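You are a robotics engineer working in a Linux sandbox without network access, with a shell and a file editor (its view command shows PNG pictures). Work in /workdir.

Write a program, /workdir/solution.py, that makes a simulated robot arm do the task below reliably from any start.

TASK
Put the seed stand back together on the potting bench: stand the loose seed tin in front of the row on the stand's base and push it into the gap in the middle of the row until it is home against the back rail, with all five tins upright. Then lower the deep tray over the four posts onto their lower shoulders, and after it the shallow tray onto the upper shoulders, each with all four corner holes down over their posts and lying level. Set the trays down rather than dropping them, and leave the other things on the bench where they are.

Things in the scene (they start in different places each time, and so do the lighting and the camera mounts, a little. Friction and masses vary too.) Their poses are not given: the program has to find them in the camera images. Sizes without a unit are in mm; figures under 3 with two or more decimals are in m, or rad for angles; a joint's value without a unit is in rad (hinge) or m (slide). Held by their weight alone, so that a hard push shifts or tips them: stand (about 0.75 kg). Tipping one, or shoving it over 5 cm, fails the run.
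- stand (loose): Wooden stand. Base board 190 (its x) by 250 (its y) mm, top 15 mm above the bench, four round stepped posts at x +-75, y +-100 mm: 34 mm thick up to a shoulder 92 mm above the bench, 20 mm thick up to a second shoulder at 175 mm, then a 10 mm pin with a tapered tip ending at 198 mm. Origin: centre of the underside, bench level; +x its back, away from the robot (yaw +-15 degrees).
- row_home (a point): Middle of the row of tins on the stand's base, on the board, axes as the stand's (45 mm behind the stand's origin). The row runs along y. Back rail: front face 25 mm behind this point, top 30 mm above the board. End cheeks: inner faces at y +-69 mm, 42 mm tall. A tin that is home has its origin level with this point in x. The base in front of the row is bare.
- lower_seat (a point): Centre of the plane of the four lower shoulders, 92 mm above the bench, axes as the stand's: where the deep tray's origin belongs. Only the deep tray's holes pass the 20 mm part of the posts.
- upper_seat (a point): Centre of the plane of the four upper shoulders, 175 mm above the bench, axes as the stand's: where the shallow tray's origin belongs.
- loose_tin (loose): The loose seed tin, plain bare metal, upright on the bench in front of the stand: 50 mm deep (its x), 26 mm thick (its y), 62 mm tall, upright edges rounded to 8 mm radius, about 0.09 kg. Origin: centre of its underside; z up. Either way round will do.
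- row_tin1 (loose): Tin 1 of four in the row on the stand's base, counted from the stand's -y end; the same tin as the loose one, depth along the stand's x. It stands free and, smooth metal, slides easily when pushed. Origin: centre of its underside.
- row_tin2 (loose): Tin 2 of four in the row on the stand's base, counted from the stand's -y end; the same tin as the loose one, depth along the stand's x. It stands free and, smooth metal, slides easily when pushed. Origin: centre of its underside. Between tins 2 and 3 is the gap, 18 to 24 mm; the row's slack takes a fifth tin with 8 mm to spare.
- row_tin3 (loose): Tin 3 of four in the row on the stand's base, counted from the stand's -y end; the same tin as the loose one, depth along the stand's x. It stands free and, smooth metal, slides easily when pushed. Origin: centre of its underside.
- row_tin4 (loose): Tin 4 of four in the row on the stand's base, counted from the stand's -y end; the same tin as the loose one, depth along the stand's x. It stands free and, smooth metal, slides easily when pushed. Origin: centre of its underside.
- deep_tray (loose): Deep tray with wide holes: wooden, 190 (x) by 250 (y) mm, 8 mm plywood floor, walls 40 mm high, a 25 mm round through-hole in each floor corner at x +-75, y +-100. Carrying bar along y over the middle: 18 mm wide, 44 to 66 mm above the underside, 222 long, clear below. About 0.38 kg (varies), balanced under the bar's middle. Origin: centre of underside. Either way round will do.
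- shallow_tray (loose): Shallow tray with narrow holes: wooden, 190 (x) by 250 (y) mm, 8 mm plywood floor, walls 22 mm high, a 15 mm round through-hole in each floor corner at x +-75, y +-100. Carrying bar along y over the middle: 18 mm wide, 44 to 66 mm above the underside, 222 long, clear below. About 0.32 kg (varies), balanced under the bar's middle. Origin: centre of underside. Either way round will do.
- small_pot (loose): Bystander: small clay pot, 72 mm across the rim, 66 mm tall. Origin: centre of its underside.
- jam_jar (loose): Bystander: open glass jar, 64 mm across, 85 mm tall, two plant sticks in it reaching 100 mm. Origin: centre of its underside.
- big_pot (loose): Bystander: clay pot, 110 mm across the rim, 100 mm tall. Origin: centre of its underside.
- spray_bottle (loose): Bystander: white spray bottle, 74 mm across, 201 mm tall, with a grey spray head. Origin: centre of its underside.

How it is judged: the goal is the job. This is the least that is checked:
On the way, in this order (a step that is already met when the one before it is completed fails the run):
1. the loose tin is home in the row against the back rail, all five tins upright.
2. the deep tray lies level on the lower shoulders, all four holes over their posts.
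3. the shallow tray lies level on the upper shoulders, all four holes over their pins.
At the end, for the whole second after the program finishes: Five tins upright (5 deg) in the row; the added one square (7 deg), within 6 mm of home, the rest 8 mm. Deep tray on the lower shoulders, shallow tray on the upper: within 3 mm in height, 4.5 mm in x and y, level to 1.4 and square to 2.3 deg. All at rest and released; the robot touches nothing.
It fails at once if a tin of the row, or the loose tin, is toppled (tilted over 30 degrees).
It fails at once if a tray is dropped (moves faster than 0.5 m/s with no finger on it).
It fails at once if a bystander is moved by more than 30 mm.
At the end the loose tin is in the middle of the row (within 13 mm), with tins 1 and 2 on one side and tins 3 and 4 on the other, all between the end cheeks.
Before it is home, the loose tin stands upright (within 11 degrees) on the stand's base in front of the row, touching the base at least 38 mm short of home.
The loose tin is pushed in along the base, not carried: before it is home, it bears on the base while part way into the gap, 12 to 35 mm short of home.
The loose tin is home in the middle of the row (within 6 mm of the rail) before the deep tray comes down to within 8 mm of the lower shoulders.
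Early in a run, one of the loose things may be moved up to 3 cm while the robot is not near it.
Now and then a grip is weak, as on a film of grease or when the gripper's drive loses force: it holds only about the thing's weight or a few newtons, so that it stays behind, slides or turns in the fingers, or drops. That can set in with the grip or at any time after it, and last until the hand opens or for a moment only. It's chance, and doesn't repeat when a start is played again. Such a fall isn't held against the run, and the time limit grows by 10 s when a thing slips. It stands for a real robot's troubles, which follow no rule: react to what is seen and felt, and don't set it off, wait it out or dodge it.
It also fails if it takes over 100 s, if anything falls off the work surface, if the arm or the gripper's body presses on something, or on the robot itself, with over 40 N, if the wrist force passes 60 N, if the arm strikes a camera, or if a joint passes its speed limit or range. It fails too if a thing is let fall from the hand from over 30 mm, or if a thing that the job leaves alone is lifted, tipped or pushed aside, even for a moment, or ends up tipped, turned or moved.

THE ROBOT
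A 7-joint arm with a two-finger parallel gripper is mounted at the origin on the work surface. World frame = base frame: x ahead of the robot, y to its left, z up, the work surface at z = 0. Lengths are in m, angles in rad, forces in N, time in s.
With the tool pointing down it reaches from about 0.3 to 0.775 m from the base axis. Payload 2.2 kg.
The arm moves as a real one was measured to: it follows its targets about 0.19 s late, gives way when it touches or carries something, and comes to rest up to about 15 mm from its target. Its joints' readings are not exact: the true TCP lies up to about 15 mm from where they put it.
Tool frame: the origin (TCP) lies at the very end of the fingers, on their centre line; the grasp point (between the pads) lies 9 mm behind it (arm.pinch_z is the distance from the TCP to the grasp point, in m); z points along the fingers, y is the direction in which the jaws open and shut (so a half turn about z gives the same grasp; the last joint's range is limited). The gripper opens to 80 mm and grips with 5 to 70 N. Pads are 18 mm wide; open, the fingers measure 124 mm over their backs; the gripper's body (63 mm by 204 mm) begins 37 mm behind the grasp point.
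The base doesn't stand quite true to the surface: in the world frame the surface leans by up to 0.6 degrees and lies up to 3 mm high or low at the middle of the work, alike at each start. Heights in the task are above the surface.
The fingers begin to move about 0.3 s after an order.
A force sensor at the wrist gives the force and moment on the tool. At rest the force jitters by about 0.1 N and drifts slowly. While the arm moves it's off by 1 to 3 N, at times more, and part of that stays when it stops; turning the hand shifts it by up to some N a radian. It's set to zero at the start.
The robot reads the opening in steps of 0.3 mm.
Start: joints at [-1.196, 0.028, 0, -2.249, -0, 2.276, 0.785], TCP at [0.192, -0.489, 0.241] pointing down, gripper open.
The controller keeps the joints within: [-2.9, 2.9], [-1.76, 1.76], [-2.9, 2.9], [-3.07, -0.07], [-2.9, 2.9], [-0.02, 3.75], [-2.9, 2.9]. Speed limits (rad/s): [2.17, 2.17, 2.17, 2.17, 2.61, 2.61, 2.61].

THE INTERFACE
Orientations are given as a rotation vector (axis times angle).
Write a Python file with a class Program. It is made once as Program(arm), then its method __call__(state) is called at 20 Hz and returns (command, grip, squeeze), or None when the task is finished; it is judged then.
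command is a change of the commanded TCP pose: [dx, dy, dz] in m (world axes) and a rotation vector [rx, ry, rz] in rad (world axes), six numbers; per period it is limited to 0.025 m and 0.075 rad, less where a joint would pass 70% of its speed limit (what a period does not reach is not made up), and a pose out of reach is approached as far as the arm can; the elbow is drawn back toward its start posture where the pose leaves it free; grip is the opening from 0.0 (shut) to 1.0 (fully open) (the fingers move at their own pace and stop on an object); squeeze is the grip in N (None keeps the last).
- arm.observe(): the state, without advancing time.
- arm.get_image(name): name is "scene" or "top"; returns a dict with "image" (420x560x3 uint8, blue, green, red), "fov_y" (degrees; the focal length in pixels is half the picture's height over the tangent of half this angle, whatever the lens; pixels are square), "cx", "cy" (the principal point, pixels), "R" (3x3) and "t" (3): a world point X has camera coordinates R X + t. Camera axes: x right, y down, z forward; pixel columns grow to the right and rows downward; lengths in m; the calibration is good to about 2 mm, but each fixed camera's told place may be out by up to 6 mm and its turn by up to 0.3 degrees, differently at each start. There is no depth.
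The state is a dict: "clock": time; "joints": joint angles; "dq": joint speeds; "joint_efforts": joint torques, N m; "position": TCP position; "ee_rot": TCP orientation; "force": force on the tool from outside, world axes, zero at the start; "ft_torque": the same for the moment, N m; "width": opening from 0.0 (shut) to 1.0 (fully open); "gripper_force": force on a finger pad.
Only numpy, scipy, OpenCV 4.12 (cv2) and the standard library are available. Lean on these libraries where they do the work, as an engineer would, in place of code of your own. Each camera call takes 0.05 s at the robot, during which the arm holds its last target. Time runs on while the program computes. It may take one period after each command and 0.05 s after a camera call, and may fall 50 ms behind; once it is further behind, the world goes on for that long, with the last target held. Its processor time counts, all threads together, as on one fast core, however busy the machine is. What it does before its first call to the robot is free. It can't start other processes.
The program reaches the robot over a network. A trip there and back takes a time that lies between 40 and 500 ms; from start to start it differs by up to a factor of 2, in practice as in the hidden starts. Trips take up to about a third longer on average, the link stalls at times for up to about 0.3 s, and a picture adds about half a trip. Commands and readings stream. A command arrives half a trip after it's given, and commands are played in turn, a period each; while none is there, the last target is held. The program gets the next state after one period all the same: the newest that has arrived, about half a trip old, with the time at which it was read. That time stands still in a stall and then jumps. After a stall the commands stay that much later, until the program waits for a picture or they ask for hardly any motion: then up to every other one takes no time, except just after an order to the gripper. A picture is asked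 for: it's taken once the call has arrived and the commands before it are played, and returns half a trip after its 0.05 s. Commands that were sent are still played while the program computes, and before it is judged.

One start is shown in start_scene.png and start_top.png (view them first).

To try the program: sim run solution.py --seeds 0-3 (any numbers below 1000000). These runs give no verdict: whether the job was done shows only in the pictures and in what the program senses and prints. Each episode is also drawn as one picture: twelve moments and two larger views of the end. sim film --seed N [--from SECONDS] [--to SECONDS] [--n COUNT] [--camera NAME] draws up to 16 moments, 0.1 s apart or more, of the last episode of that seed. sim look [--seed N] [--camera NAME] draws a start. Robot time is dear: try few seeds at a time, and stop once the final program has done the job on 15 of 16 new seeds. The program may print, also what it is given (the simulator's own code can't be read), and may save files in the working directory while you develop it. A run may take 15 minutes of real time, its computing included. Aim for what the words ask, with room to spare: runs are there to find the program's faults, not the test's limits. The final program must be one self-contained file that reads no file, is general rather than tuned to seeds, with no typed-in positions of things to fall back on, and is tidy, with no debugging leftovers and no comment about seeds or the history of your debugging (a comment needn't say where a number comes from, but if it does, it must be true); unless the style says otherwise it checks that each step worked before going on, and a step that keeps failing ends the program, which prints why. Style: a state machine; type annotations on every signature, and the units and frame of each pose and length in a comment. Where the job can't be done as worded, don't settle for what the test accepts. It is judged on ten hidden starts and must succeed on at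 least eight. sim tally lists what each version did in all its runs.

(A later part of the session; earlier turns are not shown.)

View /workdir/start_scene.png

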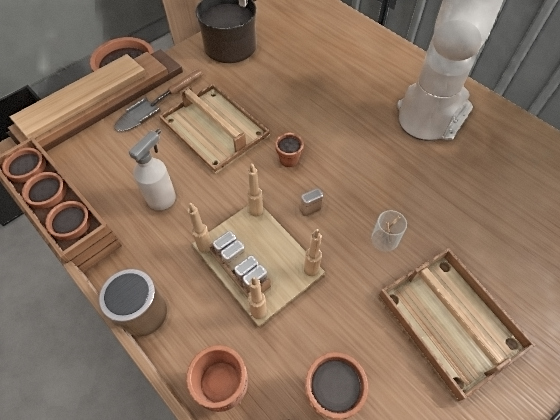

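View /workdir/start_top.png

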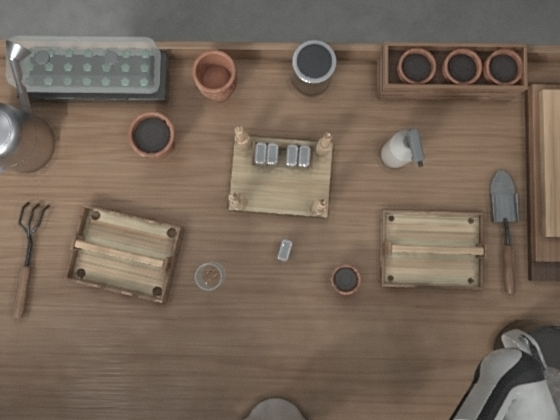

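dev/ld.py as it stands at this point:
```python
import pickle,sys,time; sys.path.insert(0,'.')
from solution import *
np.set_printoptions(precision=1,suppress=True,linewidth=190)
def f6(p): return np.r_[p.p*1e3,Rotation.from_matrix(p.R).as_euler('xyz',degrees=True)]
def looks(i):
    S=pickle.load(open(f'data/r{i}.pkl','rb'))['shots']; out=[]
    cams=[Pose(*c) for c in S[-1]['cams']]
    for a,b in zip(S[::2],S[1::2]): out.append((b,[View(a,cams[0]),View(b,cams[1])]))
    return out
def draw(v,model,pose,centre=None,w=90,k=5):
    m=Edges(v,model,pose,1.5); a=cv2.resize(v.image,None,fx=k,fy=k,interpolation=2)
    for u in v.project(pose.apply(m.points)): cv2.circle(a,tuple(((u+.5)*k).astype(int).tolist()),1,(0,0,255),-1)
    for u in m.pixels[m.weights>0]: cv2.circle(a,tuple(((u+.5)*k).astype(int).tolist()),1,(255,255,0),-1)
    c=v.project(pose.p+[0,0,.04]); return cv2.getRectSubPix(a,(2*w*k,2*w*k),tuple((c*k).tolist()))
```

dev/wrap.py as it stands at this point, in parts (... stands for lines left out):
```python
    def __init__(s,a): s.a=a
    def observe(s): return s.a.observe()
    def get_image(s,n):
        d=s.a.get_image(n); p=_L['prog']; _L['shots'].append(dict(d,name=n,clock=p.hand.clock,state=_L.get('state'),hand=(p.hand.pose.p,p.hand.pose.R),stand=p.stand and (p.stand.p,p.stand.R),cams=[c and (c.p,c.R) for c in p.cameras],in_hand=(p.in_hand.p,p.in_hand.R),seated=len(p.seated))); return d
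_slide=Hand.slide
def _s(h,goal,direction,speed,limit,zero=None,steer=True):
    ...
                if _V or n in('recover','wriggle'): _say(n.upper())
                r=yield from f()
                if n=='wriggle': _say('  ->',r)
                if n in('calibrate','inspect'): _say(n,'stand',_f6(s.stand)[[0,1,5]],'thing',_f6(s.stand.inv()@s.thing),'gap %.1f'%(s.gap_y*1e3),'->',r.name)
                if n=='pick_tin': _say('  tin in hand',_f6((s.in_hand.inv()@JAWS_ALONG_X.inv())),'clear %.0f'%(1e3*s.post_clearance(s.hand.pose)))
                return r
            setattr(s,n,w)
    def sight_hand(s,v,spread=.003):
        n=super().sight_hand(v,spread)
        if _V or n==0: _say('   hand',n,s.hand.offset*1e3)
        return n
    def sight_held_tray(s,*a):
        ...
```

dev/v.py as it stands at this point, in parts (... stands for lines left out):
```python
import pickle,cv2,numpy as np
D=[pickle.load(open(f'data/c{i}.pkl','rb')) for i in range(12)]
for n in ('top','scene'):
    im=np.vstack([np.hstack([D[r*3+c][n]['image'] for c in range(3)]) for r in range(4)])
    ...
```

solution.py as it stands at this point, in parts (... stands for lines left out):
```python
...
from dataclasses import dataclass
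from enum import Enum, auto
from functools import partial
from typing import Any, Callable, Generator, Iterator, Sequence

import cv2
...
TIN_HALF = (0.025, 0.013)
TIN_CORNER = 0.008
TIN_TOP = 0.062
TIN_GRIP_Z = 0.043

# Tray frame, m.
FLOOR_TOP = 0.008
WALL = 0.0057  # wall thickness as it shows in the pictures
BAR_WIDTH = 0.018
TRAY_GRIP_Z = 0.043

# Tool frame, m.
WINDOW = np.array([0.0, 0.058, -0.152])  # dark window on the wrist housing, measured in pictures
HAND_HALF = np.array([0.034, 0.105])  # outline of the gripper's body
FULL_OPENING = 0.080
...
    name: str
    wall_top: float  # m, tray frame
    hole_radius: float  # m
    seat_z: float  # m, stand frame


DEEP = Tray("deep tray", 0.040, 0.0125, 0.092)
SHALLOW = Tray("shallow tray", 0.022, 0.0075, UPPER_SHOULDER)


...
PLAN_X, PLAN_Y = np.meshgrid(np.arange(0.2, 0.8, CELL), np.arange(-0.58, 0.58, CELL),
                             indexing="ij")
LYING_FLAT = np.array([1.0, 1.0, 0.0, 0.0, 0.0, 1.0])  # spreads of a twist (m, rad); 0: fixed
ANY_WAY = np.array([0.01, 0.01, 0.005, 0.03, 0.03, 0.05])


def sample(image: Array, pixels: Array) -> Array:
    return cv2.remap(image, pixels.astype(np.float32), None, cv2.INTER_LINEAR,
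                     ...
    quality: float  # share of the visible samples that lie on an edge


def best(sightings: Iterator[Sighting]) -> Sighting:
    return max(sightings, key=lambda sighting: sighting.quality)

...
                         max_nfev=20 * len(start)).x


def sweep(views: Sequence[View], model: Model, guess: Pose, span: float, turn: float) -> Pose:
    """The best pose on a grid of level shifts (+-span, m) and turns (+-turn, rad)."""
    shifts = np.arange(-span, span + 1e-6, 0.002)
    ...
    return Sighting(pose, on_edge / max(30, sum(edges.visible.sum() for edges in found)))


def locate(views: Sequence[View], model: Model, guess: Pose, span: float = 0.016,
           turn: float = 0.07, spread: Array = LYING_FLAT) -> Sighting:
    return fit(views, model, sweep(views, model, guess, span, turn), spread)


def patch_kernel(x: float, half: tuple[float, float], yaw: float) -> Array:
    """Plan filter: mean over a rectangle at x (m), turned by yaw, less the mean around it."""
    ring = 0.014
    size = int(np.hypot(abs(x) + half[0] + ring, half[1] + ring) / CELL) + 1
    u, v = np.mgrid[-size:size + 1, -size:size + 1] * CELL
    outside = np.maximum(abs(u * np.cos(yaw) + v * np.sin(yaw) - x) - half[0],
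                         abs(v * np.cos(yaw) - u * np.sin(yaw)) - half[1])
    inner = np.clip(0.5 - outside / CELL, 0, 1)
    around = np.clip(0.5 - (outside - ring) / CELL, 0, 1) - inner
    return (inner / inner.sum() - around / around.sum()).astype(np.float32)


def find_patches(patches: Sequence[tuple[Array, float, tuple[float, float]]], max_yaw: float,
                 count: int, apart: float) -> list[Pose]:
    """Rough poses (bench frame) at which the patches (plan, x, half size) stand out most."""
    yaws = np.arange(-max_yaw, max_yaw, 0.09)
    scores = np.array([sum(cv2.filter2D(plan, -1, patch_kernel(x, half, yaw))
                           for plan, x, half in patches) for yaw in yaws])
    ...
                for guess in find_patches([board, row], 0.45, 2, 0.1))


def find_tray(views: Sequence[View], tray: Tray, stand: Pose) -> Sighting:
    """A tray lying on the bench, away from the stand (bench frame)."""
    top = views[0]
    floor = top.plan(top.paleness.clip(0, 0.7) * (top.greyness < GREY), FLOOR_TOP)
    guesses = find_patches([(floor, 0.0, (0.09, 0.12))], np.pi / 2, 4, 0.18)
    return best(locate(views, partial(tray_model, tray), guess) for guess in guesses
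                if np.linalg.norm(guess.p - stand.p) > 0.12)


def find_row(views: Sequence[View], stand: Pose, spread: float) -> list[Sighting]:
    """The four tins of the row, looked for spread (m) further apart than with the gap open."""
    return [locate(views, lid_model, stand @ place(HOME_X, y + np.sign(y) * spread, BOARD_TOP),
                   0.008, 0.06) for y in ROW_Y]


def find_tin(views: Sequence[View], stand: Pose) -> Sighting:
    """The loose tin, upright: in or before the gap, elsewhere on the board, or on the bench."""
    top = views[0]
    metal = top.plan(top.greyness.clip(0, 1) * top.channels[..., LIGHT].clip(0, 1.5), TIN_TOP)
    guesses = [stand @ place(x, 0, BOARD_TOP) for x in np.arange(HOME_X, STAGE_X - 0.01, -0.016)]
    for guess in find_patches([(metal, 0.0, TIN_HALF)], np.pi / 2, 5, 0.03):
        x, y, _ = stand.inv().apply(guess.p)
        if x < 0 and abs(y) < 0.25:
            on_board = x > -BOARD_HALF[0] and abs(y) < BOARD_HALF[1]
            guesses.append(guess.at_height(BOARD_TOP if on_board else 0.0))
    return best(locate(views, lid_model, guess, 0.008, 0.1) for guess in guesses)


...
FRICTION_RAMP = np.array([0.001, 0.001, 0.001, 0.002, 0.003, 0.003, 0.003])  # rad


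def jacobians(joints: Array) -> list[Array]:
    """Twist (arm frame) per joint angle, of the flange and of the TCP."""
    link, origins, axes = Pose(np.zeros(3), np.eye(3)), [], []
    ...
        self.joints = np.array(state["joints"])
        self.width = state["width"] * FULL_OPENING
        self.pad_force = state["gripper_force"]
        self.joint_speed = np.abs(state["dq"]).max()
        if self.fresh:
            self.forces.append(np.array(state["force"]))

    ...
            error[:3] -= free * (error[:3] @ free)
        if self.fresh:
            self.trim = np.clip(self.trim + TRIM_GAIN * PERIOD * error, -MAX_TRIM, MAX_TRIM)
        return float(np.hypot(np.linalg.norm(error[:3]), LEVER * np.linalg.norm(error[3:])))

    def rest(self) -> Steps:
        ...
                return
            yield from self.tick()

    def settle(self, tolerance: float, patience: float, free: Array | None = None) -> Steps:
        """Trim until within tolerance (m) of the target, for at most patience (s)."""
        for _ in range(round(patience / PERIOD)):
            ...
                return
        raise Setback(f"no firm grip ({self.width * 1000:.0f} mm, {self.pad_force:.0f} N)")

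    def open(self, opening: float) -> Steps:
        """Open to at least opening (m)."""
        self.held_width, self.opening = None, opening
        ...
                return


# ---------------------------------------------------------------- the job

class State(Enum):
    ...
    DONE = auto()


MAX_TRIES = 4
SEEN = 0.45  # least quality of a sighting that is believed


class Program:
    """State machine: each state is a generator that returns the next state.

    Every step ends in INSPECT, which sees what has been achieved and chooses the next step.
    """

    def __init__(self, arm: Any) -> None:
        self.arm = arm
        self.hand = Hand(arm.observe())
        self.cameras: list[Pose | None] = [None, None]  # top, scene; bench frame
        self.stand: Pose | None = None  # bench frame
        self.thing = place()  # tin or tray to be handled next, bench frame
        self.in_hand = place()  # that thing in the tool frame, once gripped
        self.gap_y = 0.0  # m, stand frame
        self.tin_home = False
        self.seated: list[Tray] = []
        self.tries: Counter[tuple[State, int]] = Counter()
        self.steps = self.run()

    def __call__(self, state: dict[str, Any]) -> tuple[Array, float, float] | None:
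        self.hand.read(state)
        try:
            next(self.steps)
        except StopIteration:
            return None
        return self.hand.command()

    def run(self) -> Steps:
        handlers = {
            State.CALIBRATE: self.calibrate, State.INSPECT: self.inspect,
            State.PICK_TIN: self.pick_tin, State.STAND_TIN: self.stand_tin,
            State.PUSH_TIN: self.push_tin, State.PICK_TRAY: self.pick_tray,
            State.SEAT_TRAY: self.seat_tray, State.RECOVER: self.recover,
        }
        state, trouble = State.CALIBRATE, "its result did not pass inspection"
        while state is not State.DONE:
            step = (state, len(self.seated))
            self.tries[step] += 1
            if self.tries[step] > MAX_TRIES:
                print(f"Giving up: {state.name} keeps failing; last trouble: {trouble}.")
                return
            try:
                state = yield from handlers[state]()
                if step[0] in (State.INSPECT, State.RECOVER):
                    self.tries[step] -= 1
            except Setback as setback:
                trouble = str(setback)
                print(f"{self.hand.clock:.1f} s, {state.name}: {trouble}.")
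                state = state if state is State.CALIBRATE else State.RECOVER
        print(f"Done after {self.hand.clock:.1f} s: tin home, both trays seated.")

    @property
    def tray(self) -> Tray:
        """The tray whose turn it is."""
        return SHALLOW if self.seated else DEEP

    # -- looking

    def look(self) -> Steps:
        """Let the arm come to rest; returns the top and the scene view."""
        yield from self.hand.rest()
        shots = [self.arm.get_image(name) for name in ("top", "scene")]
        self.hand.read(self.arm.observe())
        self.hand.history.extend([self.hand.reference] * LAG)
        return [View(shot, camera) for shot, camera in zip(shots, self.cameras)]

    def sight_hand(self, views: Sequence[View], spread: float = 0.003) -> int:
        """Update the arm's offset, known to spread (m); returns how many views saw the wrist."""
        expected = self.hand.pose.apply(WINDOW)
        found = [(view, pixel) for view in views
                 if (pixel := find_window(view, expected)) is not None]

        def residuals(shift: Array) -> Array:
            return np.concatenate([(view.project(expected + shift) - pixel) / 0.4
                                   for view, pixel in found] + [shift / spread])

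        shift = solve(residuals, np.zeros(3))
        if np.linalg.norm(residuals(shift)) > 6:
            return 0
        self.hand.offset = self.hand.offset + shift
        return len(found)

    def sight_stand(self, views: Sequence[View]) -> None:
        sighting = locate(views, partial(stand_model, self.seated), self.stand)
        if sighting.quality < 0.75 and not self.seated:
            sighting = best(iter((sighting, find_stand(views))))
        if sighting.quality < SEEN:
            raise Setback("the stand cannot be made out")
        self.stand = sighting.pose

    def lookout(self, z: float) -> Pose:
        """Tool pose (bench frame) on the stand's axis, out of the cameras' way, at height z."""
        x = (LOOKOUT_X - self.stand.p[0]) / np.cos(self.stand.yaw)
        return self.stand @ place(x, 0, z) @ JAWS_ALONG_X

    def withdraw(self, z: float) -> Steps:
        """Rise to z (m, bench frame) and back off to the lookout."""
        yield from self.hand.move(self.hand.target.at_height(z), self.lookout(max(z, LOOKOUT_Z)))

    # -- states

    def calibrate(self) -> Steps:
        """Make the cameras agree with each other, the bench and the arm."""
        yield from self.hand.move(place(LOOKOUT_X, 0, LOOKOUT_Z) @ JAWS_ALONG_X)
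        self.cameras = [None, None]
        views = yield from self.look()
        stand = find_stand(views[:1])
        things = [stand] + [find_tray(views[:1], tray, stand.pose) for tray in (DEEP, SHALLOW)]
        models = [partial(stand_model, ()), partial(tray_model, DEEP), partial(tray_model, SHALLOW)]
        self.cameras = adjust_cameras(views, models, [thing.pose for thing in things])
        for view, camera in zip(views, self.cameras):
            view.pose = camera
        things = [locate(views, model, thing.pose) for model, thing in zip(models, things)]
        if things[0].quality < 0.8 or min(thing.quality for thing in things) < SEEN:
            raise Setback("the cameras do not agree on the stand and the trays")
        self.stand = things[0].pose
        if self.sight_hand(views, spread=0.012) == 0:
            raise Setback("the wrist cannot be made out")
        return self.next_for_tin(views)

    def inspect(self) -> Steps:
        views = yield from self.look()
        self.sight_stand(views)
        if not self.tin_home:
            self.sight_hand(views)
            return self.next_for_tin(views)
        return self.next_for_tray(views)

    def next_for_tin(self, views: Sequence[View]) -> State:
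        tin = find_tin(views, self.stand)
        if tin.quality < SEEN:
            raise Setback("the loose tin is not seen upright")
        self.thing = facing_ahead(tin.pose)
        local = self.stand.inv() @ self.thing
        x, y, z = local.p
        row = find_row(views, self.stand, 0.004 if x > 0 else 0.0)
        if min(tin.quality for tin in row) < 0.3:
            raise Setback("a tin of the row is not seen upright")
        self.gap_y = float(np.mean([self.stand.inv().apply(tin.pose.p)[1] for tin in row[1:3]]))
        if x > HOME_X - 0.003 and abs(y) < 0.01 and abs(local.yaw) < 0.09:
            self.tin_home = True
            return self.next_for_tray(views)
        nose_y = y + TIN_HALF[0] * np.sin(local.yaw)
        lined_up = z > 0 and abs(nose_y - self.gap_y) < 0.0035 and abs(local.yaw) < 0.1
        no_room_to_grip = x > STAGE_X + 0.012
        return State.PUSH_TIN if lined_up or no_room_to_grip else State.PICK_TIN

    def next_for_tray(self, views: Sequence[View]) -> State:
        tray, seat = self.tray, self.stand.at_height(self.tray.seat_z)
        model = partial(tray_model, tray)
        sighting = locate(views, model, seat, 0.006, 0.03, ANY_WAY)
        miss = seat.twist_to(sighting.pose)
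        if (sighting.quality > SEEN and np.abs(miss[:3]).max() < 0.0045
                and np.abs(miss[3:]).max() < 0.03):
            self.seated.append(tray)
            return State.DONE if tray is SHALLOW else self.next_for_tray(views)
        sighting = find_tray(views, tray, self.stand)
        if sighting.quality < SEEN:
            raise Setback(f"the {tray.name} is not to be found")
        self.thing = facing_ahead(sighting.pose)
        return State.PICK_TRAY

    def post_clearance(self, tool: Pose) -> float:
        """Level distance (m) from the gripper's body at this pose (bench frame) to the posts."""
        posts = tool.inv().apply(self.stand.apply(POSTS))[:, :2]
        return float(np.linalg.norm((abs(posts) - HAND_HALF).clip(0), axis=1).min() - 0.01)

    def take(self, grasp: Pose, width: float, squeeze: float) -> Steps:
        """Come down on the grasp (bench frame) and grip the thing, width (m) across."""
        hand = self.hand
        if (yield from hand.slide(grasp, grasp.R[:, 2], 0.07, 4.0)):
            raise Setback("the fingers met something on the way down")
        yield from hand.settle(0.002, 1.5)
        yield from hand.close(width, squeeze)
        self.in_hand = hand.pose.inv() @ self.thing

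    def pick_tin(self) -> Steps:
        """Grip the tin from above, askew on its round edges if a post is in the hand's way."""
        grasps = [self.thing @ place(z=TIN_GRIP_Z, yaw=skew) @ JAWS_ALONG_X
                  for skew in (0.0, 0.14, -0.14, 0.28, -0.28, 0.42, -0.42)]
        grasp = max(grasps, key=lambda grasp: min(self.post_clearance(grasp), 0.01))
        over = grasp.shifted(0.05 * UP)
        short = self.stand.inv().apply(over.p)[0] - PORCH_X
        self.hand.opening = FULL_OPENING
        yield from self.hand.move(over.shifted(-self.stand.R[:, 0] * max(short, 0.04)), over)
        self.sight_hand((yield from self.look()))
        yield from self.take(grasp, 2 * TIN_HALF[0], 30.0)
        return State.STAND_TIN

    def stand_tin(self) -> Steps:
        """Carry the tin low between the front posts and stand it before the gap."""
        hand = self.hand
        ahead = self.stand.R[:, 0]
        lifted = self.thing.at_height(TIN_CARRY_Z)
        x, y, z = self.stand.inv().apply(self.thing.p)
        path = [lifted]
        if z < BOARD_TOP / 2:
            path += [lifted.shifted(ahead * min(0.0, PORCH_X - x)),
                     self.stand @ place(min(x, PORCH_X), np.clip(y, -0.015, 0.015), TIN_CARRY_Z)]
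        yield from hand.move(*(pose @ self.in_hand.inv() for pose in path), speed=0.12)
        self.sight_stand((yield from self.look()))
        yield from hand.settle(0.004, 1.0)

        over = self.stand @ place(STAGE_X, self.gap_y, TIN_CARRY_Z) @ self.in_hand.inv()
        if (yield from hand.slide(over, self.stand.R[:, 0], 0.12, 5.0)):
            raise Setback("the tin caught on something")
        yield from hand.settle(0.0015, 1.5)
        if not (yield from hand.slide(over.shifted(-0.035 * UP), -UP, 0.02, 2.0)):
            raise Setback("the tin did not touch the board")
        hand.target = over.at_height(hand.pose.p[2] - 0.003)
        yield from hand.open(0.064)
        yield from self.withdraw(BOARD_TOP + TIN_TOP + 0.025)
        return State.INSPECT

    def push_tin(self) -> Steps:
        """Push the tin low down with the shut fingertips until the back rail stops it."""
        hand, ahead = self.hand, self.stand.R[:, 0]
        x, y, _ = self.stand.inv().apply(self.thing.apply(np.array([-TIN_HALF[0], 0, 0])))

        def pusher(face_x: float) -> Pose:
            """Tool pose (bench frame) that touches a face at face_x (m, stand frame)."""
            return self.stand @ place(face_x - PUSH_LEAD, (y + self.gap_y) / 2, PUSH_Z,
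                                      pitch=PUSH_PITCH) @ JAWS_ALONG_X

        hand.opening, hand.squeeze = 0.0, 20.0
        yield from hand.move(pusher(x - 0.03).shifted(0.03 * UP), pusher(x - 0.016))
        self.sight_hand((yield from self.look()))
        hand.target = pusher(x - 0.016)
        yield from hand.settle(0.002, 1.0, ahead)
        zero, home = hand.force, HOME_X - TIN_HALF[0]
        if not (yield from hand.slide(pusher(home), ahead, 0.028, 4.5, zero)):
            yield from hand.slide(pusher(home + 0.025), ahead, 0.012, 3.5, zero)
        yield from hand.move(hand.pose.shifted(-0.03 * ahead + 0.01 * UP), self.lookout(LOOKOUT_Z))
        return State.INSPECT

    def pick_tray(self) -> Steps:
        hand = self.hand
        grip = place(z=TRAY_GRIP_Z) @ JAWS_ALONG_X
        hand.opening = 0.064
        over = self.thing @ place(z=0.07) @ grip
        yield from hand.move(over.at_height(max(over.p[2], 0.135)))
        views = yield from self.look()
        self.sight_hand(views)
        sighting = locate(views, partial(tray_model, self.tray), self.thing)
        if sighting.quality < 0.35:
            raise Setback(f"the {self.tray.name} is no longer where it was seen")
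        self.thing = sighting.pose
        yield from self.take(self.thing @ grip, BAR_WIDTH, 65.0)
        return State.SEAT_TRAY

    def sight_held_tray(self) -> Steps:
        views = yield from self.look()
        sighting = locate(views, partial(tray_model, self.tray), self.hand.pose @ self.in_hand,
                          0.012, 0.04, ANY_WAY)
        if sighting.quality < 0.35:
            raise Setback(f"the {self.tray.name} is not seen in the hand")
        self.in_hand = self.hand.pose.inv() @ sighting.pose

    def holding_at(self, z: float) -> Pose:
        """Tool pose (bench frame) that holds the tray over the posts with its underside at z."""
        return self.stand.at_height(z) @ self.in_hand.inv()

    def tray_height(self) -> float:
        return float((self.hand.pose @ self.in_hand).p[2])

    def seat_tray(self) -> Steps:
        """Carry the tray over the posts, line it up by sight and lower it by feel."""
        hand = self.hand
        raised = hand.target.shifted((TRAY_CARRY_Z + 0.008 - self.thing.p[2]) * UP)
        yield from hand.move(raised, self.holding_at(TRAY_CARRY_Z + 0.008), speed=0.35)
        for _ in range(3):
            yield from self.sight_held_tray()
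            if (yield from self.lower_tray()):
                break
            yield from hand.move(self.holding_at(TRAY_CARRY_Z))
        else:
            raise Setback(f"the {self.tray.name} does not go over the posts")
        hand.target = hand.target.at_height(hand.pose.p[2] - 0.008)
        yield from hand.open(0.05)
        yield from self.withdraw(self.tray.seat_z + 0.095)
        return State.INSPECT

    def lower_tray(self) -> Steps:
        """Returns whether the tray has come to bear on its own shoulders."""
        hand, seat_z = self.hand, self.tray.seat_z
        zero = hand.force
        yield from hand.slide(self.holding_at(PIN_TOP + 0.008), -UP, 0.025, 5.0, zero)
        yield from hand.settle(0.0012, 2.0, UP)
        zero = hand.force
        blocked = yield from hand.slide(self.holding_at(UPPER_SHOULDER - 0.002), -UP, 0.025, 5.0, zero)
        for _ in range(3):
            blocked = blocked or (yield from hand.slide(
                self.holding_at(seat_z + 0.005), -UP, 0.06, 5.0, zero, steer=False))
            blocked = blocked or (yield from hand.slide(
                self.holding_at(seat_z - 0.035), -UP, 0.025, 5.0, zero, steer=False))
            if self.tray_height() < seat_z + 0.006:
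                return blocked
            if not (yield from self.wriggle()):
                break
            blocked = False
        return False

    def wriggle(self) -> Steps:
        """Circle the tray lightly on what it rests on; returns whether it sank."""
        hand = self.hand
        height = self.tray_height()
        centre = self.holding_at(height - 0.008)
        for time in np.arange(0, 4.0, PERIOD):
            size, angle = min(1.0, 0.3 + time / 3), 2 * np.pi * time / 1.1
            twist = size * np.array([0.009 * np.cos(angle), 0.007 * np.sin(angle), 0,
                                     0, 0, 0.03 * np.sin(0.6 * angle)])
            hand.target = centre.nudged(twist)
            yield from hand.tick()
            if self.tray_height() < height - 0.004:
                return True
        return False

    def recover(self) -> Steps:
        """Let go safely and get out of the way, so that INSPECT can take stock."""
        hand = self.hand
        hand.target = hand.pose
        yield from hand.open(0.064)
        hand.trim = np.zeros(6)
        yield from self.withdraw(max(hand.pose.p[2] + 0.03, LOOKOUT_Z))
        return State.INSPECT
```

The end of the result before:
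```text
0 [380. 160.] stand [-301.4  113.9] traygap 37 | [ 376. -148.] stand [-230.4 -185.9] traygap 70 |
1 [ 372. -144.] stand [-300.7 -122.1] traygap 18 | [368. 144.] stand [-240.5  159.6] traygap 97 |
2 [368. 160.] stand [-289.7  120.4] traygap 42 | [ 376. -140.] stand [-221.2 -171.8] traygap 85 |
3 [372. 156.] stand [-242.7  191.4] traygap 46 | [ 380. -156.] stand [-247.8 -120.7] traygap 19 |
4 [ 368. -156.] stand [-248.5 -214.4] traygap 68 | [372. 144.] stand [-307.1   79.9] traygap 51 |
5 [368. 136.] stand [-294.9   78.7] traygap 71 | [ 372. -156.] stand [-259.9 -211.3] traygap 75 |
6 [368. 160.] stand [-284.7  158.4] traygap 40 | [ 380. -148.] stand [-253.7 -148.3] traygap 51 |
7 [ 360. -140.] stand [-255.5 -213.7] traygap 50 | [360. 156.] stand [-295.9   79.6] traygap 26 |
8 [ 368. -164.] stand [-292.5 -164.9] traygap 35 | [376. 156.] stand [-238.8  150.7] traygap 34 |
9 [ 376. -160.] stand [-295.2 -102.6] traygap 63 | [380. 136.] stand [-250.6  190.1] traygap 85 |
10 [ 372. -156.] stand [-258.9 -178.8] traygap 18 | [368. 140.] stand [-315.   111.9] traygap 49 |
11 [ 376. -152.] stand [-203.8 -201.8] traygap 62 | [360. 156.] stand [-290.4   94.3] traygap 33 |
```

```bash
cd /workdir; python3 - <<'E'
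s=open('solution.py').read()
def rep(a,b,n=1):
    global s
    assert s.count(a)>=1,a
    s=s.replace(a,b)
def between(a,b,new):
    global s
    i=s.index(a); j=s.index(b,i) if b else len(s); s=s[:i]+new+s[j:]

rep('''    seat_z: float  # m, stand frame
''','''    seat_z: float  # m, stand frame
    weight: float  # N
''')
rep('0.0125, 0.092)','0.0125, 0.092, 3.7)'); rep('0.0075, UPPER_SHOULDER)','0.0075, UPPER_SHOULDER, 3.1)')
rep('TIN_GRIP_Z = 0.043\n','TIN_GRIP_Z = 0.043\nTIN_WEIGHT = 0.9  # N\n')
rep('# Tool frame, m.\n','# The jam jar, m.\nJAR_RADIUS = 0.032\nJAR_TOP = 0.085\n\n# Tool frame, m.\n')

between('def sweep(','def fit(','''def sweep(views: Sequence[View], model: Model, guess: Pose, spans: Array,
          counts: Sequence[int]) -> Pose:
    """The best pose on a grid around the guess: counts[i] points over +- the twist spans[i]."""
    grid = np.reshape(np.meshgrid(*(np.linspace(-1, 1, n) for n in counts)), (len(counts), -1))
    score = np.zeros(grid.shape[1])
    for view in views:
        edges = Edges(view, model, guess, 14)
        slopes = np.array([edges.misfit(guess.nudged(0.1 * span)) - edges.misfit(guess)
                           for span in spans]).T / 0.1
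        index = np.rint((cv2.gemm(slopes, grid, 1, None, 0) - edges.steps[0]) * 2).astype(int)
        score += np.take_along_axis(np.tanh(edges.fall / 0.5),
                                    index.clip(0, len(edges.steps) - 1), axis=1).sum(axis=0)
    return guess.nudged(grid[:, score.argmax()] @ spans)


''')
between('def locate(','def patch_kernel(','''def locate(views: Sequence[View], model: Model, guess: Pose, span: float = 0.016,
           turn: float = 0.07, spread: Array = LYING_FLAT) -> Sighting:
    """Find a thing within span (m) and turn (rad) of the guess, at about the guessed height."""
    spans, count = np.diag([span, span, 0, 0, 0, turn])[[0, 1, 5]], round(span / 0.001) + 1
    return fit(views, model, sweep(views, model, guess, spans, (count, count, 9)), spread)


def locate_askew(views: Sequence[View], model: Model, guess: Pose) -> Sighting:
    """Find a tray whose height and tilt are known only roughly."""
    pose = guess
    for size in (1.0, 0.4):
        pose = locate(views[:1], model, pose, 0.024 * size, 0.16 * size).pose
        sight_line = views[0].pose.p - pose.p
        spans = np.diag([0, 0, 0, 0.24, 0.24, 0])[2:5]
        spans[0, :3] = 0.04 * sight_line / sight_line[2]
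        pose = sweep(views, model, pose, size * spans, (21, 17, 17))
        pose = locate(views, model, pose, 0.006, 0.03, ANY_WAY).pose
    return fit(views, model, pose, ANY_WAY)


''')
between('def find_tray(','def find_row(','''def find_tray(views: Sequence[View], tray: Tray, stand: Pose) -> Sighting:
    """A tray flat on the bench or, failing that, askew on the bench or on the stand's posts."""
    top, model = views[0], partial(tray_model, tray)
    floor = top.plan(top.paleness.clip(0, 0.7) * (top.greyness < GREY), FLOOR_TOP)
    guesses = [guess for guess in find_patches([(floor, 0.0, (0.09, 0.12))], np.pi / 2, 4, 0.18)
               if np.linalg.norm(guess.p - stand.p) > 0.12]
    flat = best(locate(views, model, guess) for guess in guesses)
    if flat.quality > CLEARLY_SEEN or len(views) < 2:
        return flat
    guesses = [guess.at_height(0.025) for guess in guesses[:2]]
    guesses += [stand.at_height(z) for z in np.arange(PIN_TOP - 0.008, tray.seat_z, -0.04)]
    return best([flat] + [locate_askew(views, model, guess) for guess in guesses])


def find_jar(top: View, near: Array) -> Array:
    """Place (m, bench frame) of the jar's glass rim, if it is anywhere close to the point."""
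    radius = np.hypot(*np.mgrid[-12:13, -12:13]) * CELL
    rim = abs(radius - JAR_RADIUS + 0.002) < 0.004
    rest = (abs(radius - JAR_RADIUS) > 0.009) & (radius < JAR_RADIUS + 0.016)
    kernel = (rim / rim.sum() - rest / rest.sum()).astype(np.float32)
    score = cv2.filter2D(top.plan(top.greyness.clip(0, GREY), JAR_TOP), -1, kernel)
    peak = np.argmax(score * (np.hypot(PLAN_X - near[0], PLAN_Y - near[1]) < 0.3))
    return np.array([PLAN_X.flat[peak], PLAN_Y.flat[peak], JAR_TOP])


''')
rep('def best(sightings: Iterator[Sighting])','def best(sightings: Iterable[Sighting])')
rep('Generator, Iterator,','Generator, Iterable, Iterator,')
rep('ANY_WAY = np.array([0.01, 0.01, 0.005, 0.03, 0.03, 0.05])\n','''ANY_WAY = np.array([0.01, 0.01, 0.005, 0.03, 0.03, 0.05])
SEEN, CLEARLY_SEEN = 0.42, 0.55  # qualities of a sighting
''')
rep('SEEN = 0.45  # least quality of a sighting that is believed\n','')

rep('''        self.joint_speed = np.abs(state["dq"]).max()
''','''        self.joint_speeds = np.array(state["dq"])
''')
between('    def tick(','    def wait(','''    @property
    def holding(self) -> bool:
        return self.held_width is not None and abs(self.width - self.held_width) < 0.007

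    def tick(self) -> Steps:
        """Let one period pass, watching for a collision and for the loss of what is held."""
        yield
        if self.held_width is not None and not self.holding:
            raise Setback("it slipped out of the fingers")
        if np.linalg.norm(self.force) > BUMP:
            raise Setback("the hand ran into something")

''')
between('        return float(np.hypot(np.linalg.norm(error[:3])','    def settle(','''        return twist_size(error)

    def rest(self) -> Steps:
        """Wait until the tool has stopped."""
        yield from self.wait(0.3)
        for _ in range(24):
            if self.fresh and twist_size(jacobians(self.joints)[1] @ self.joint_speeds) < 0.007:
                return
            yield from self.tick()

''')
rep('''def jacobians(joints''','''def twist_size(twist: Array) -> float:
    return float(np.hypot(np.linalg.norm(twist[:3]), LEVER * np.linalg.norm(twist[3:])))


def jacobians(joints''')
between('    def open(self','# ---------------------------------------------------------------- the job','''    def lift(self, goal: Pose, weight: float, speed: float) -> Steps:
        """Take up the weight (N) and rise to goal (bench frame), unless the grip is felt to fade."""
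        self.load = weight
        for _ in self.move(goal, speed=speed):
            yield
            if self.holding and self.pad_force < 0.6 * self.squeeze:
                raise Setback("the grip went weak")

    def release(self, opening: float) -> Steps:
        """Stay where the tool is, stop bearing the load and open to opening (m)."""
        self.target = self.pose
        self.held_width, self.load, self.opening = None, 0.0, opening
        for _ in range(40):
            yield
            if self.width > opening - 0.004:
                return


''')

between('class Program:',None,'''class Program:
    """State machine: each state is a generator that returns the next state.

    Every step ends in INSPECT, which sees what has been achieved and chooses the next step.
    A step that goes wrong raises a Setback, which leads there by way of RECOVER.
    """

    def __init__(self, arm: Any) -> None:
        self.arm = arm
        self.hand = Hand(arm.observe())
        self.cameras: list[Pose | None] = [None, None]  # top, scene; bench frame
        self.hand_sighted = False
        self.stand = place()  # bench frame; set by CALIBRATE
        self.jar = np.zeros(3)  # m, bench frame; set by INSPECT
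        self.gap_y = 0.0  # m, stand frame; set by INSPECT
        self.thing = place()  # tin or tray to be handled next, bench frame; set by INSPECT
        self.in_hand = place()  # that thing in the tool frame, once gripped
        self.way_back: list[Pose] = []  # tool poses (bench frame) passed since it was gripped
        self.tin_home = False
        self.trays_left = [DEEP, SHALLOW]
        self.steps = self.run()

    def __call__(self, state: dict[str, Any]) -> tuple[Array, float, float] | None:
        self.hand.read(state)
        try:
            next(self.steps)
        except StopIteration:
            return None
        return self.hand.command()

    def run(self) -> Steps:
        handlers = {
            State.CALIBRATE: self.calibrate, State.INSPECT: self.inspect,
            State.PICK_TIN: self.pick_tin, State.STAND_TIN: self.stand_tin,
            State.PUSH_TIN: self.push_tin, State.PICK_TRAY: self.pick_tray,
            State.SEAT_TRAY: self.seat_tray, State.RECOVER: self.recover,
        }
        tries: Counter[tuple[State, int]] = Counter()
        state, trouble = State.CALIBRATE, "the result did not pass inspection"
        while state is not State.DONE:
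            step = (state, len(self.trays_left))
            if tries[step] == MAX_TRIES:
                print(f"Giving up: {state.name} keeps failing; last trouble: {trouble}.")
                return
            tries[step] += 1
            try:
                state = yield from handlers[state]()
            except Setback as setback:
                trouble = str(setback)
                print(f"{self.hand.clock:.1f} s, {state.name}: {trouble}.")
                state = state if state is State.CALIBRATE else State.RECOVER
            else:
                if step[0] in (State.INSPECT, State.RECOVER):
                    tries[step] = 0
        print(f"Done after {self.hand.clock:.1f} s: tin home, both trays seated.")

    @property
    def tray(self) -> Tray:
        """The tray whose turn it is."""
        return self.trays_left[0]

    # -- looking

    def look(self) -> Steps:
        """Let the arm come to rest; returns the top and the scene view."""
        yield from self.hand.rest()
        shots = [self.arm.get_image(name) for name in ("top", "scene")]
        self.hand.read(self.arm.observe())
        self.hand.history.extend([self.hand.reference] * LAG)
        return [View(shot, camera) for shot, camera in zip(shots, self.cameras)]

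    def sight_hand(self, views: Sequence[View]) -> None:
        """Update the shift between arm and bench frame from where the wrist's window shows."""
        expected = self.hand.pose.apply(WINDOW)
        spread = 0.003 if self.hand_sighted else 0.012  # m
        found = [(view, pixel) for view in views
                 if (pixel := find_window(view, expected)) is not None]

        def residuals(shift: Array) -> Array:
            return np.concatenate([(view.project(expected + shift) - pixel) / 0.4
                                   for view, pixel in found] + [shift / spread])

        shift = solve(residuals, np.zeros(3))
        if found and np.linalg.norm(residuals(shift)) < 6:
            self.hand.offset = self.hand.offset + shift
            self.hand_sighted = True
        if not self.hand_sighted:
            raise Setback("the wrist cannot be made out")

    def sight_stand(self, views: Sequence[View]) -> None:
        bare = locate(views, partial(stand_model, ()), self.stand)
        if bare.quality < BARE_STAND and DEEP in self.trays_left:
            bare = best((bare, find_stand(views)))
        if bare.quality >= BARE_STAND:
            self.stand = bare.pose
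            return
        # Under a tray little of the board shows, and shade shifts its edges by about 2 mm.
        covered = locate(views, partial(stand_model, (DEEP,)), self.stand)
        if covered.quality > 0.7 and twist_size(self.stand.twist_to(covered.pose)) > 0.0035:
            self.stand = covered.pose

    def sight_held_tray(self) -> Steps:
        """Measure how the tray sits in the hand; this takes up the arm's own error too."""
        views = yield from self.look()
        model, expected = partial(tray_model, self.tray), self.hand.pose @ self.in_hand
        sighting = locate(views, model, expected, 0.014, 0.04, ANY_WAY)
        if sighting.quality < CLEARLY_SEEN:
            sighting = best((sighting, locate_askew(views, model, expected)))
        if sighting.quality < 0.35:
            raise Setback(f"the {self.tray.name} is not seen in the hand")
        self.in_hand = self.hand.pose.inv() @ sighting.pose

    def lookout(self, z: float) -> Pose:
        """Tool pose (bench frame) on the stand's axis, out of the cameras' way, at height z."""
        x = (LOOKOUT_X - self.stand.p[0]) / np.cos(self.stand.yaw)
        return self.stand @ place(x, 0, z) @ JAWS_ALONG_X

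    def withdraw(self, z: float) -> Steps:
        """Rise to z (m, bench frame) and back off to the lookout."""
        yield from self.hand.move(self.hand.target.at_height(z), self.lookout(max(z, LOOKOUT_Z)))

    # -- taking stock

    def calibrate(self) -> Steps:
        """Make the cameras agree with each other and with the bench."""
        self.cameras = [None, None]
        views = yield from self.look()
        stand = find_stand(views[:1])
        things = [stand] + [find_tray(views[:1], tray, stand.pose) for tray in (DEEP, SHALLOW)]
        models = [partial(stand_model, ()), partial(tray_model, DEEP), partial(tray_model, SHALLOW)]
        self.cameras = adjust_cameras(views, models, [thing.pose for thing in things])
        for view, camera in zip(views, self.cameras):
            view.pose = camera
        things = [locate(views, model, thing.pose) for model, thing in zip(models, things)]
        if things[0].quality < BARE_STAND or min(thing.quality for thing in things) < SEEN:
            raise Setback("the cameras do not agree on the stand and the trays")
        self.stand = things[0].pose
        yield from self.hand.move(self.lookout(LOOKOUT_Z))
        return State.INSPECT

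    def inspect(self) -> Steps:
        views = yield from self.look()
        self.sight_stand(views)
        if self.tin_home:
            return self.next_for_tray(views)
        self.sight_hand(views)
        return self.next_for_tin(views)

    def next_for_tin(self, views: Sequence[View]) -> State:
        tin = find_tin(views, self.stand)
        if tin.quality < SEEN:
            raise Setback("the loose tin is not seen upright")
        self.thing = facing_ahead(tin.pose)
        local = self.stand.inv() @ self.thing
        x, y, z = local.p
        row = find_row(views, self.stand, 0.004 if x > 0 else 0.0)
        if min(lid.quality for lid in row) < 0.3:
            raise Setback("a tin of the row is not seen upright")
        self.gap_y = float(np.mean([self.stand.inv().apply(lid.pose.p)[1] for lid in row[1:3]]))
        if x > HOME_X - 0.003 and abs(y) < 0.01 and abs(local.yaw) < 0.09:
            self.tin_home = True
            return self.next_for_tray(views)
        nose_y = y + TIN_HALF[0] * np.sin(local.yaw)
        lined_up = z > 0 and abs(nose_y - self.gap_y) < 0.0035 and abs(local.yaw) < 0.1
        no_room_to_grip = x > STAGE_X + 0.012
        if lined_up or no_room_to_grip:
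            return State.PUSH_TIN
        self.jar = find_jar(views[0], self.thing.p)
        return State.PICK_TIN

    def next_for_tray(self, views: Sequence[View]) -> State:
        seat = self.stand.at_height(self.tray.seat_z)
        sighting = locate(views, partial(tray_model, self.tray), seat, 0.006, 0.03, ANY_WAY)
        if sighting.quality < CLEARLY_SEEN:
            sighting = best((sighting, find_tray(views, self.tray, self.stand)))
        if sighting.quality < SEEN:
            raise Setback(f"the {self.tray.name} is not to be found")
        self.thing = facing_ahead(sighting.pose)
        miss = np.abs(seat.twist_to(self.thing))
        if np.all(miss < [0.006, 0.006, 0.004, 0.025, 0.025, 0.04]):
            self.trays_left.pop(0)
            return self.next_for_tray(views) if self.trays_left else State.DONE
        if self.thing.tilt > 0.5:
            raise Setback(f"the {self.tray.name} leans too far to be gripped")
        return State.PICK_TRAY

    def recover(self) -> Steps:
        """Put back whatever is still held, let go and get out of the cameras' way."""
        hand = self.hand
        hand.target, hand.trim = hand.pose, np.zeros(6)
        for _ in range(LAG):
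            yield  # unwatched: the force of a collision takes this long to fade
        if hand.holding:
            way, self.way_back = self.way_back[::-1], []
            yield from hand.move(*way, speed=0.3 if self.tin_home else 0.12)
            yield from hand.rest()
            yield from self.set_down(self.thing @ self.in_hand.inv())
        yield from hand.release(0.064)
        yield from self.withdraw(max(hand.pose.p[2] + 0.045, LOOKOUT_Z))
        return State.INSPECT

    # -- gripping and setting down

    def take(self, grip: Pose, width: float, squeeze: float) -> Steps:
        """Come down on the thing and grip it; grip is the tool in its frame, width in m."""
        hand, grasp = self.hand, self.thing @ grip
        if (yield from hand.slide(grasp, grasp.R[:, 2], 0.08, 4.0)):
            raise Setback("the fingers met something on the way down")
        yield from hand.settle(0.002, 1.5)
        yield from hand.close(width, squeeze)
        seen = hand.pose.inv() @ self.thing
        self.in_hand = Pose(seen.p * [1, 0, 1], seen.R)  # closing has centred it between the jaws
        self.way_back = []

    def set_down(self, resting: Pose) -> Steps:
        """Lower what is held until it bears, expected with the tool at resting (bench frame)."""
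        hand = self.hand
        zero, limit = hand.force, hand.load + 1.2
        if not (yield from hand.slide(resting.shifted(0.015 * UP), -UP, 0.08, limit + 1, zero)):
            yield from hand.slide(resting.shifted(-0.018 * UP), -UP, 0.02, limit, zero)

    # -- the tin

    def clearance(self, tool: Pose) -> float:
        """Level distance (m) from the gripper's body at this pose (bench frame) to posts and jar."""
        centres = tool.inv().apply(np.vstack([self.stand.apply(POSTS), self.jar]))[:, :2]
        distances = np.linalg.norm((abs(centres) - HAND_HALF).clip(0), axis=1)
        return float(np.min(distances - ([0.01] * 4 + [JAR_RADIUS - 0.01])))

    def pick_tin(self) -> Steps:
        """Grip the tin from above, askew on its round edges if the hand needs the room."""
        grips = [place(z=TIN_GRIP_Z, yaw=skew) @ JAWS_ALONG_X
                 for skew in (0.0, 0.14, -0.14, 0.28, -0.28, 0.42, -0.42)]
        grip = max(grips, key=lambda grip: min(self.clearance(self.thing @ grip), 0.01))
        over = (self.thing @ grip).shifted(0.045 * UP)
        past_porch = self.stand.inv().apply(over.p)[0] - PORCH_X
        self.hand.opening = FULL_OPENING
        yield from self.hand.move(over.shifted(-self.stand.R[:, 0] * max(past_porch, 0.03)), over)
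        self.sight_hand((yield from self.look()))
        yield from self.take(grip, 2 * TIN_HALF[0], 30.0)
        return State.STAND_TIN

    def stand_tin(self) -> Steps:
        """Carry the tin low between the front posts and stand it before the gap."""
        hand, tool = self.hand, self.in_hand.inv()
        lifted = self.thing.at_height(TIN_CARRY_Z) @ tool
        yield from hand.lift(lifted, TIN_WEIGHT, 0.08)
        self.way_back = [lifted]
        x, y, z = self.stand.inv().apply(self.thing.p)
        if z < BOARD_TOP / 2:
            backed_off = lifted.shifted(self.stand.R[:, 0] * min(0.0, PORCH_X - x))
            porch = self.stand @ place(min(x, PORCH_X), np.clip(y, -0.01, 0.01), TIN_CARRY_Z) @ tool
            yield from hand.move(backed_off, porch, speed=0.12)
            self.way_back += [backed_off, porch]
            self.sight_stand((yield from self.look()))
            yield from hand.settle(0.004, 1.0)
        stage = self.stand @ place(STAGE_X, self.gap_y, BOARD_TOP)
        over = stage.at_height(TIN_CARRY_Z) @ tool
        if (yield from hand.slide(over, self.stand.R[:, 0], 0.1, 5.0)):
            raise Setback("the tin caught on something")
        yield from hand.settle(0.0015, 1.5)
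        yield from self.set_down(stage @ tool)
        yield from hand.release(0.066)
        yield from self.withdraw(BOARD_TOP + TIN_TOP + 0.03)
        return State.INSPECT

    def push_tin(self) -> Steps:
        """Push the tin low down with the shut fingertips until the back rail stops it."""
        hand, ahead = self.hand, self.stand.R[:, 0]
        x, y, _ = self.stand.inv().apply(self.thing.apply(np.array([-TIN_HALF[0], 0, 0])))

        def pusher(face_x: float) -> Pose:
            """Tool pose (bench frame) that touches a face at face_x (m, stand frame)."""
            return self.stand @ place(face_x - PUSH_LEAD, (y + self.gap_y) / 2, PUSH_Z,
                                      pitch=PUSH_PITCH) @ JAWS_ALONG_X

        hand.opening, hand.squeeze = 0.0, 20.0
        yield from hand.move(pusher(x - 0.04).shifted(0.03 * UP), pusher(x - 0.016))
        self.sight_hand((yield from self.look()))
        hand.target = pusher(x - 0.016)
        yield from hand.settle(0.002, 1.0, ahead)
        zero, home = hand.force, HOME_X - TIN_HALF[0]
        if not (yield from hand.slide(pusher(home), ahead, 0.028, 4.5, zero)):
            yield from hand.slide(pusher(home + 0.025), ahead, 0.012, 3.0, zero)
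        yield from hand.move(hand.pose.shifted(-0.03 * ahead + 0.01 * UP), self.lookout(LOOKOUT_Z))
        return State.INSPECT

    # -- the trays

    def pick_tray(self) -> Steps:
        hand, model = self.hand, partial(tray_model, self.tray)
        grip = place(z=TRAY_GRIP_Z) @ JAWS_ALONG_X
        over = self.thing @ place(z=0.085) @ grip
        on_bench = self.thing.p[2] < 0.005
        hand.opening = 0.064
        yield from hand.move(*([] if on_bench else [self.lookout(max(over.p[2], 0.24))]), over)
        views = yield from self.look()
        self.sight_hand(views)
        sighting = locate(views, model, self.thing, spread=LYING_FLAT if on_bench else ANY_WAY)
        if sighting.quality < 0.35:
            raise Setback(f"the {self.tray.name} is no longer where it was seen")
        self.thing = sighting.pose
        yield from self.take(grip, BAR_WIDTH, 65.0)
        return State.SEAT_TRAY

    def holding_at(self, z: float) -> Pose:
        """Tool pose (bench frame) that holds the tray over the posts with its underside at z."""
        return self.stand.at_height(z) @ self.in_hand.inv()

    def tray_height(self) -> float:
        """Of the held tray's underside, m, bench frame."""
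        return float((self.hand.pose @ self.in_hand).p[2])

    def seat_tray(self) -> Steps:
        """Carry the tray over the posts, line it up by sight and lower it by feel."""
        hand = self.hand
        carry_z = TRAY_CARRY_Z + BOARD_HALF[1] * np.sin(self.thing.tilt)
        raised = self.thing.at_height(carry_z) @ self.in_hand.inv()
        yield from hand.lift(raised, self.tray.weight, 0.25)
        self.way_back = [raised]
        yield from hand.move(self.holding_at(TRAY_CARRY_Z), speed=0.35)
        self.way_back.append(hand.target)
        for _ in range(2):
            yield from self.sight_held_tray()
            if (yield from self.lower_tray()):
                yield from hand.release(0.05)
                yield from self.withdraw(self.tray.seat_z + 0.095)
                return State.INSPECT
            yield from hand.move(self.holding_at(TRAY_CARRY_Z))
        raise Setback(f"the {self.tray.name} does not go over the posts")

    def lower_tray(self) -> Steps:
        """Returns whether the tray has come to bear on its own shoulders."""
        hand, seat_z = self.hand, self.tray.seat_z
        zero, limit = hand.force, self.tray.weight + 1.5

        def down_to(z: float, speed: float, steer: bool) -> Steps:
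            return hand.slide(self.holding_at(z), -UP, speed, limit, zero, steer)

        yield from down_to(PIN_TOP + 0.006, 0.03, True)
        yield from hand.settle(0.0012, 2.0, UP)
        blocked = yield from down_to(UPPER_SHOULDER - 0.006, 0.025, True)
        for _ in range(3):
            blocked = (blocked or (yield from down_to(seat_z + 0.005, 0.06, False))
                       or (yield from down_to(seat_z - 0.035, 0.022, False)))
            if self.tray_height() > seat_z + 0.005:
                hand.target = hand.pose
                yield from self.sight_held_tray()
            if self.tray_height() < seat_z + 0.005:
                return True
            if not (yield from self.wriggle()):
                break
            blocked = False
        return False

    def wriggle(self) -> Steps:
        """Circle the tray lightly on the pins or shoulders it rests on; returns whether it sank."""
        hand, height = self.hand, self.tray_height()
        centre = self.holding_at(height - 0.008)
        for time in np.arange(0, 4.0, PERIOD):
            size, angle = min(1.0, time / 3), 2 * np.pi * time / 1.1
            twist = size * np.array([0.008 * np.cos(angle), 0.008 * np.sin(angle), 0,
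                                     0, 0, 0.025 * np.sin(0.6 * angle)])
            hand.target = centre.nudged(twist)
            yield from hand.tick()
            if self.tray_height() < height - 0.004:
                hand.target = self.holding_at(height - 0.008)
                return True
        return False
''')
rep('MAX_TRIES = 4\n','MAX_TRIES = 4\n')
rep('SEEN, CLEARLY_SEEN = 0.42, 0.55  # qualities of a sighting\n','SEEN, CLEARLY_SEEN = 0.42, 0.55  # qualities of a sighting\nBARE_STAND = 0.8  # quality that the stand reaches only with no tray on it\n')
open('solution.py','w').write(s)

w=open('dev/wrap.py').read()
w=w.replace("seated=len(p.seated)","seated=2-len(p.trays_left)").replace("s.post_clearance","s.clearance").replace("if n in('calibrate','inspect'):","if n=='inspect':")
w=w.replace("""    def sight_hand(s,v,spread=.003):
        n=super().sight_hand(v,spread)
""","""    def sight_hand(s,v):
        n=sum(find_window(x,s.hand.pose.apply(WINDOW)) is not None for x in v); o=s.hand.offset; super().sight_hand(v); n*=o is not s.hand.offset
""").replace("        return n\n","")
w=w.replace("'clear %.0f'%(1e3*s.clearance(s.hand.pose)))","'clear %.0f'%(1e3*s.clearance(s.hand.pose)),'jar',s.jar[:2]*1e3)")
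open('dev/wrap.py','w').write(w)
E
cat > dev/t11.py <<'E'
from ld import *
for i in range(12):
    d=pickle.load(open(f'data/c{i}.pkl','rb')); print(find_jar(View(d['top'],None),np.array([.43,0,0]))[:2]*1e3,end=' ')
print()
rng=np.random.default_rng(0)
for s,V in looks(0):
    if s['state']=='seat_tray' or (s['state']=='inspect' and s['clock']>50):
        S=Pose(*s['stand'])
        if s['state']=='seat_tray': tray=(DEEP,SHALLOW)[s['seated']]; g=Pose(*s['hand'])@Pose(*s['in_hand'])
        else: tray=SHALLOW if s['clock']>80 else DEEP; g=S.at_height(tray.seat_z)
        m=partial(tray_model,tray); ref=locate(V,m,g,.014,.04,ANY_WAY); R=[]; t=time.process_time()
        for k in range(20):
            r=locate_askew(V,m,ref.pose.nudged(rng.uniform(-1,1,6)*[.012,.012,.025,.2,.2,.08])); R.append((np.abs(f6(ref.pose.inv()@r.pose)).max(),r.quality))
        R=np.array(R); ok=R[:,0]<2.5
        print(s['clock'],round(ref.quality,2),'ok',ok.sum(),'bad',(R[~ok]*[1,100]).round().tolist(),'t',(time.process_time()-t)/20)
        if s['state']=='inspect':
            for tr in(DEEP,SHALLOW): r=find_tray(V,tr,S); print('   ',tr.name,f6(S.inv()@r.pose),round(r.quality,2))
E
python3 dev/t11.py
```

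```text
[ 380. -144.] [364. 152.] [ 380. -140.] [ 380. -160.] [372. 148.] [ 368. -152.] [ 380. -148.] [364. 152.] [376. 152.] [388. 136.] [368. 144.] [360. 156.] 
42.3667 0.63 ok 11 bad [[14.0, 33.0], [3.0, 64.0], [12.0, 33.0], [66.0, 22.0], [29.0, 33.0], [11.0, 28.0], [33.0, 32.0], [11.0, 32.0], [30.0, 39.0]] t 0.21972591195
52.4 0.6 ok 12 bad [[8.0, 32.0], [29.0, 31.0], [26.0, 27.0], [5.0, 32.0], [34.0, 32.0], [8.0, 33.0], [34.0, 32.0], [33.0, 33.0]] t 0.21822921885000005
    deep tray [ 1.4 -1.3 91.8 -0.3  0.1 -0.1] 0.6
    shallow tray [-262.9  321.4    0.     0.     0.     9.5] 0.84
63.3583 0.65 ok 15 bad [[7.0, 34.0], [11.0, 27.0], [7.0, 33.0], [6.0, 33.0], [32.0, 32.0]] t 0.23973339770000007
    deep tray [ 2.1 -3.2 92.  -0.3  0.1  0. ] 0.6
    shallow tray [-261.4  320.9    0.     0.     0.     8.8] 0.9
74.15 0.75 ok 13 bad [[17.0, 35.0], [7.0, 61.0], [10.0, 43.0], [10.0, 44.0], [5.0, 48.0], [21.0, 36.0], [4.0, 47.0]] t 0.23780818774999996
83.0 0.81 ok 17 bad [[9.0, 44.0], [10.0, 45.0], [4.0, 56.0]] t 0.18846825740000012
    deep tray [ -2.3  -0.4 159.2   0.4   0.8   0.4] 0.44
    shallow tray [ -1.7  -2.1 174.5  -0.1   0.    0.5] 0.81
```

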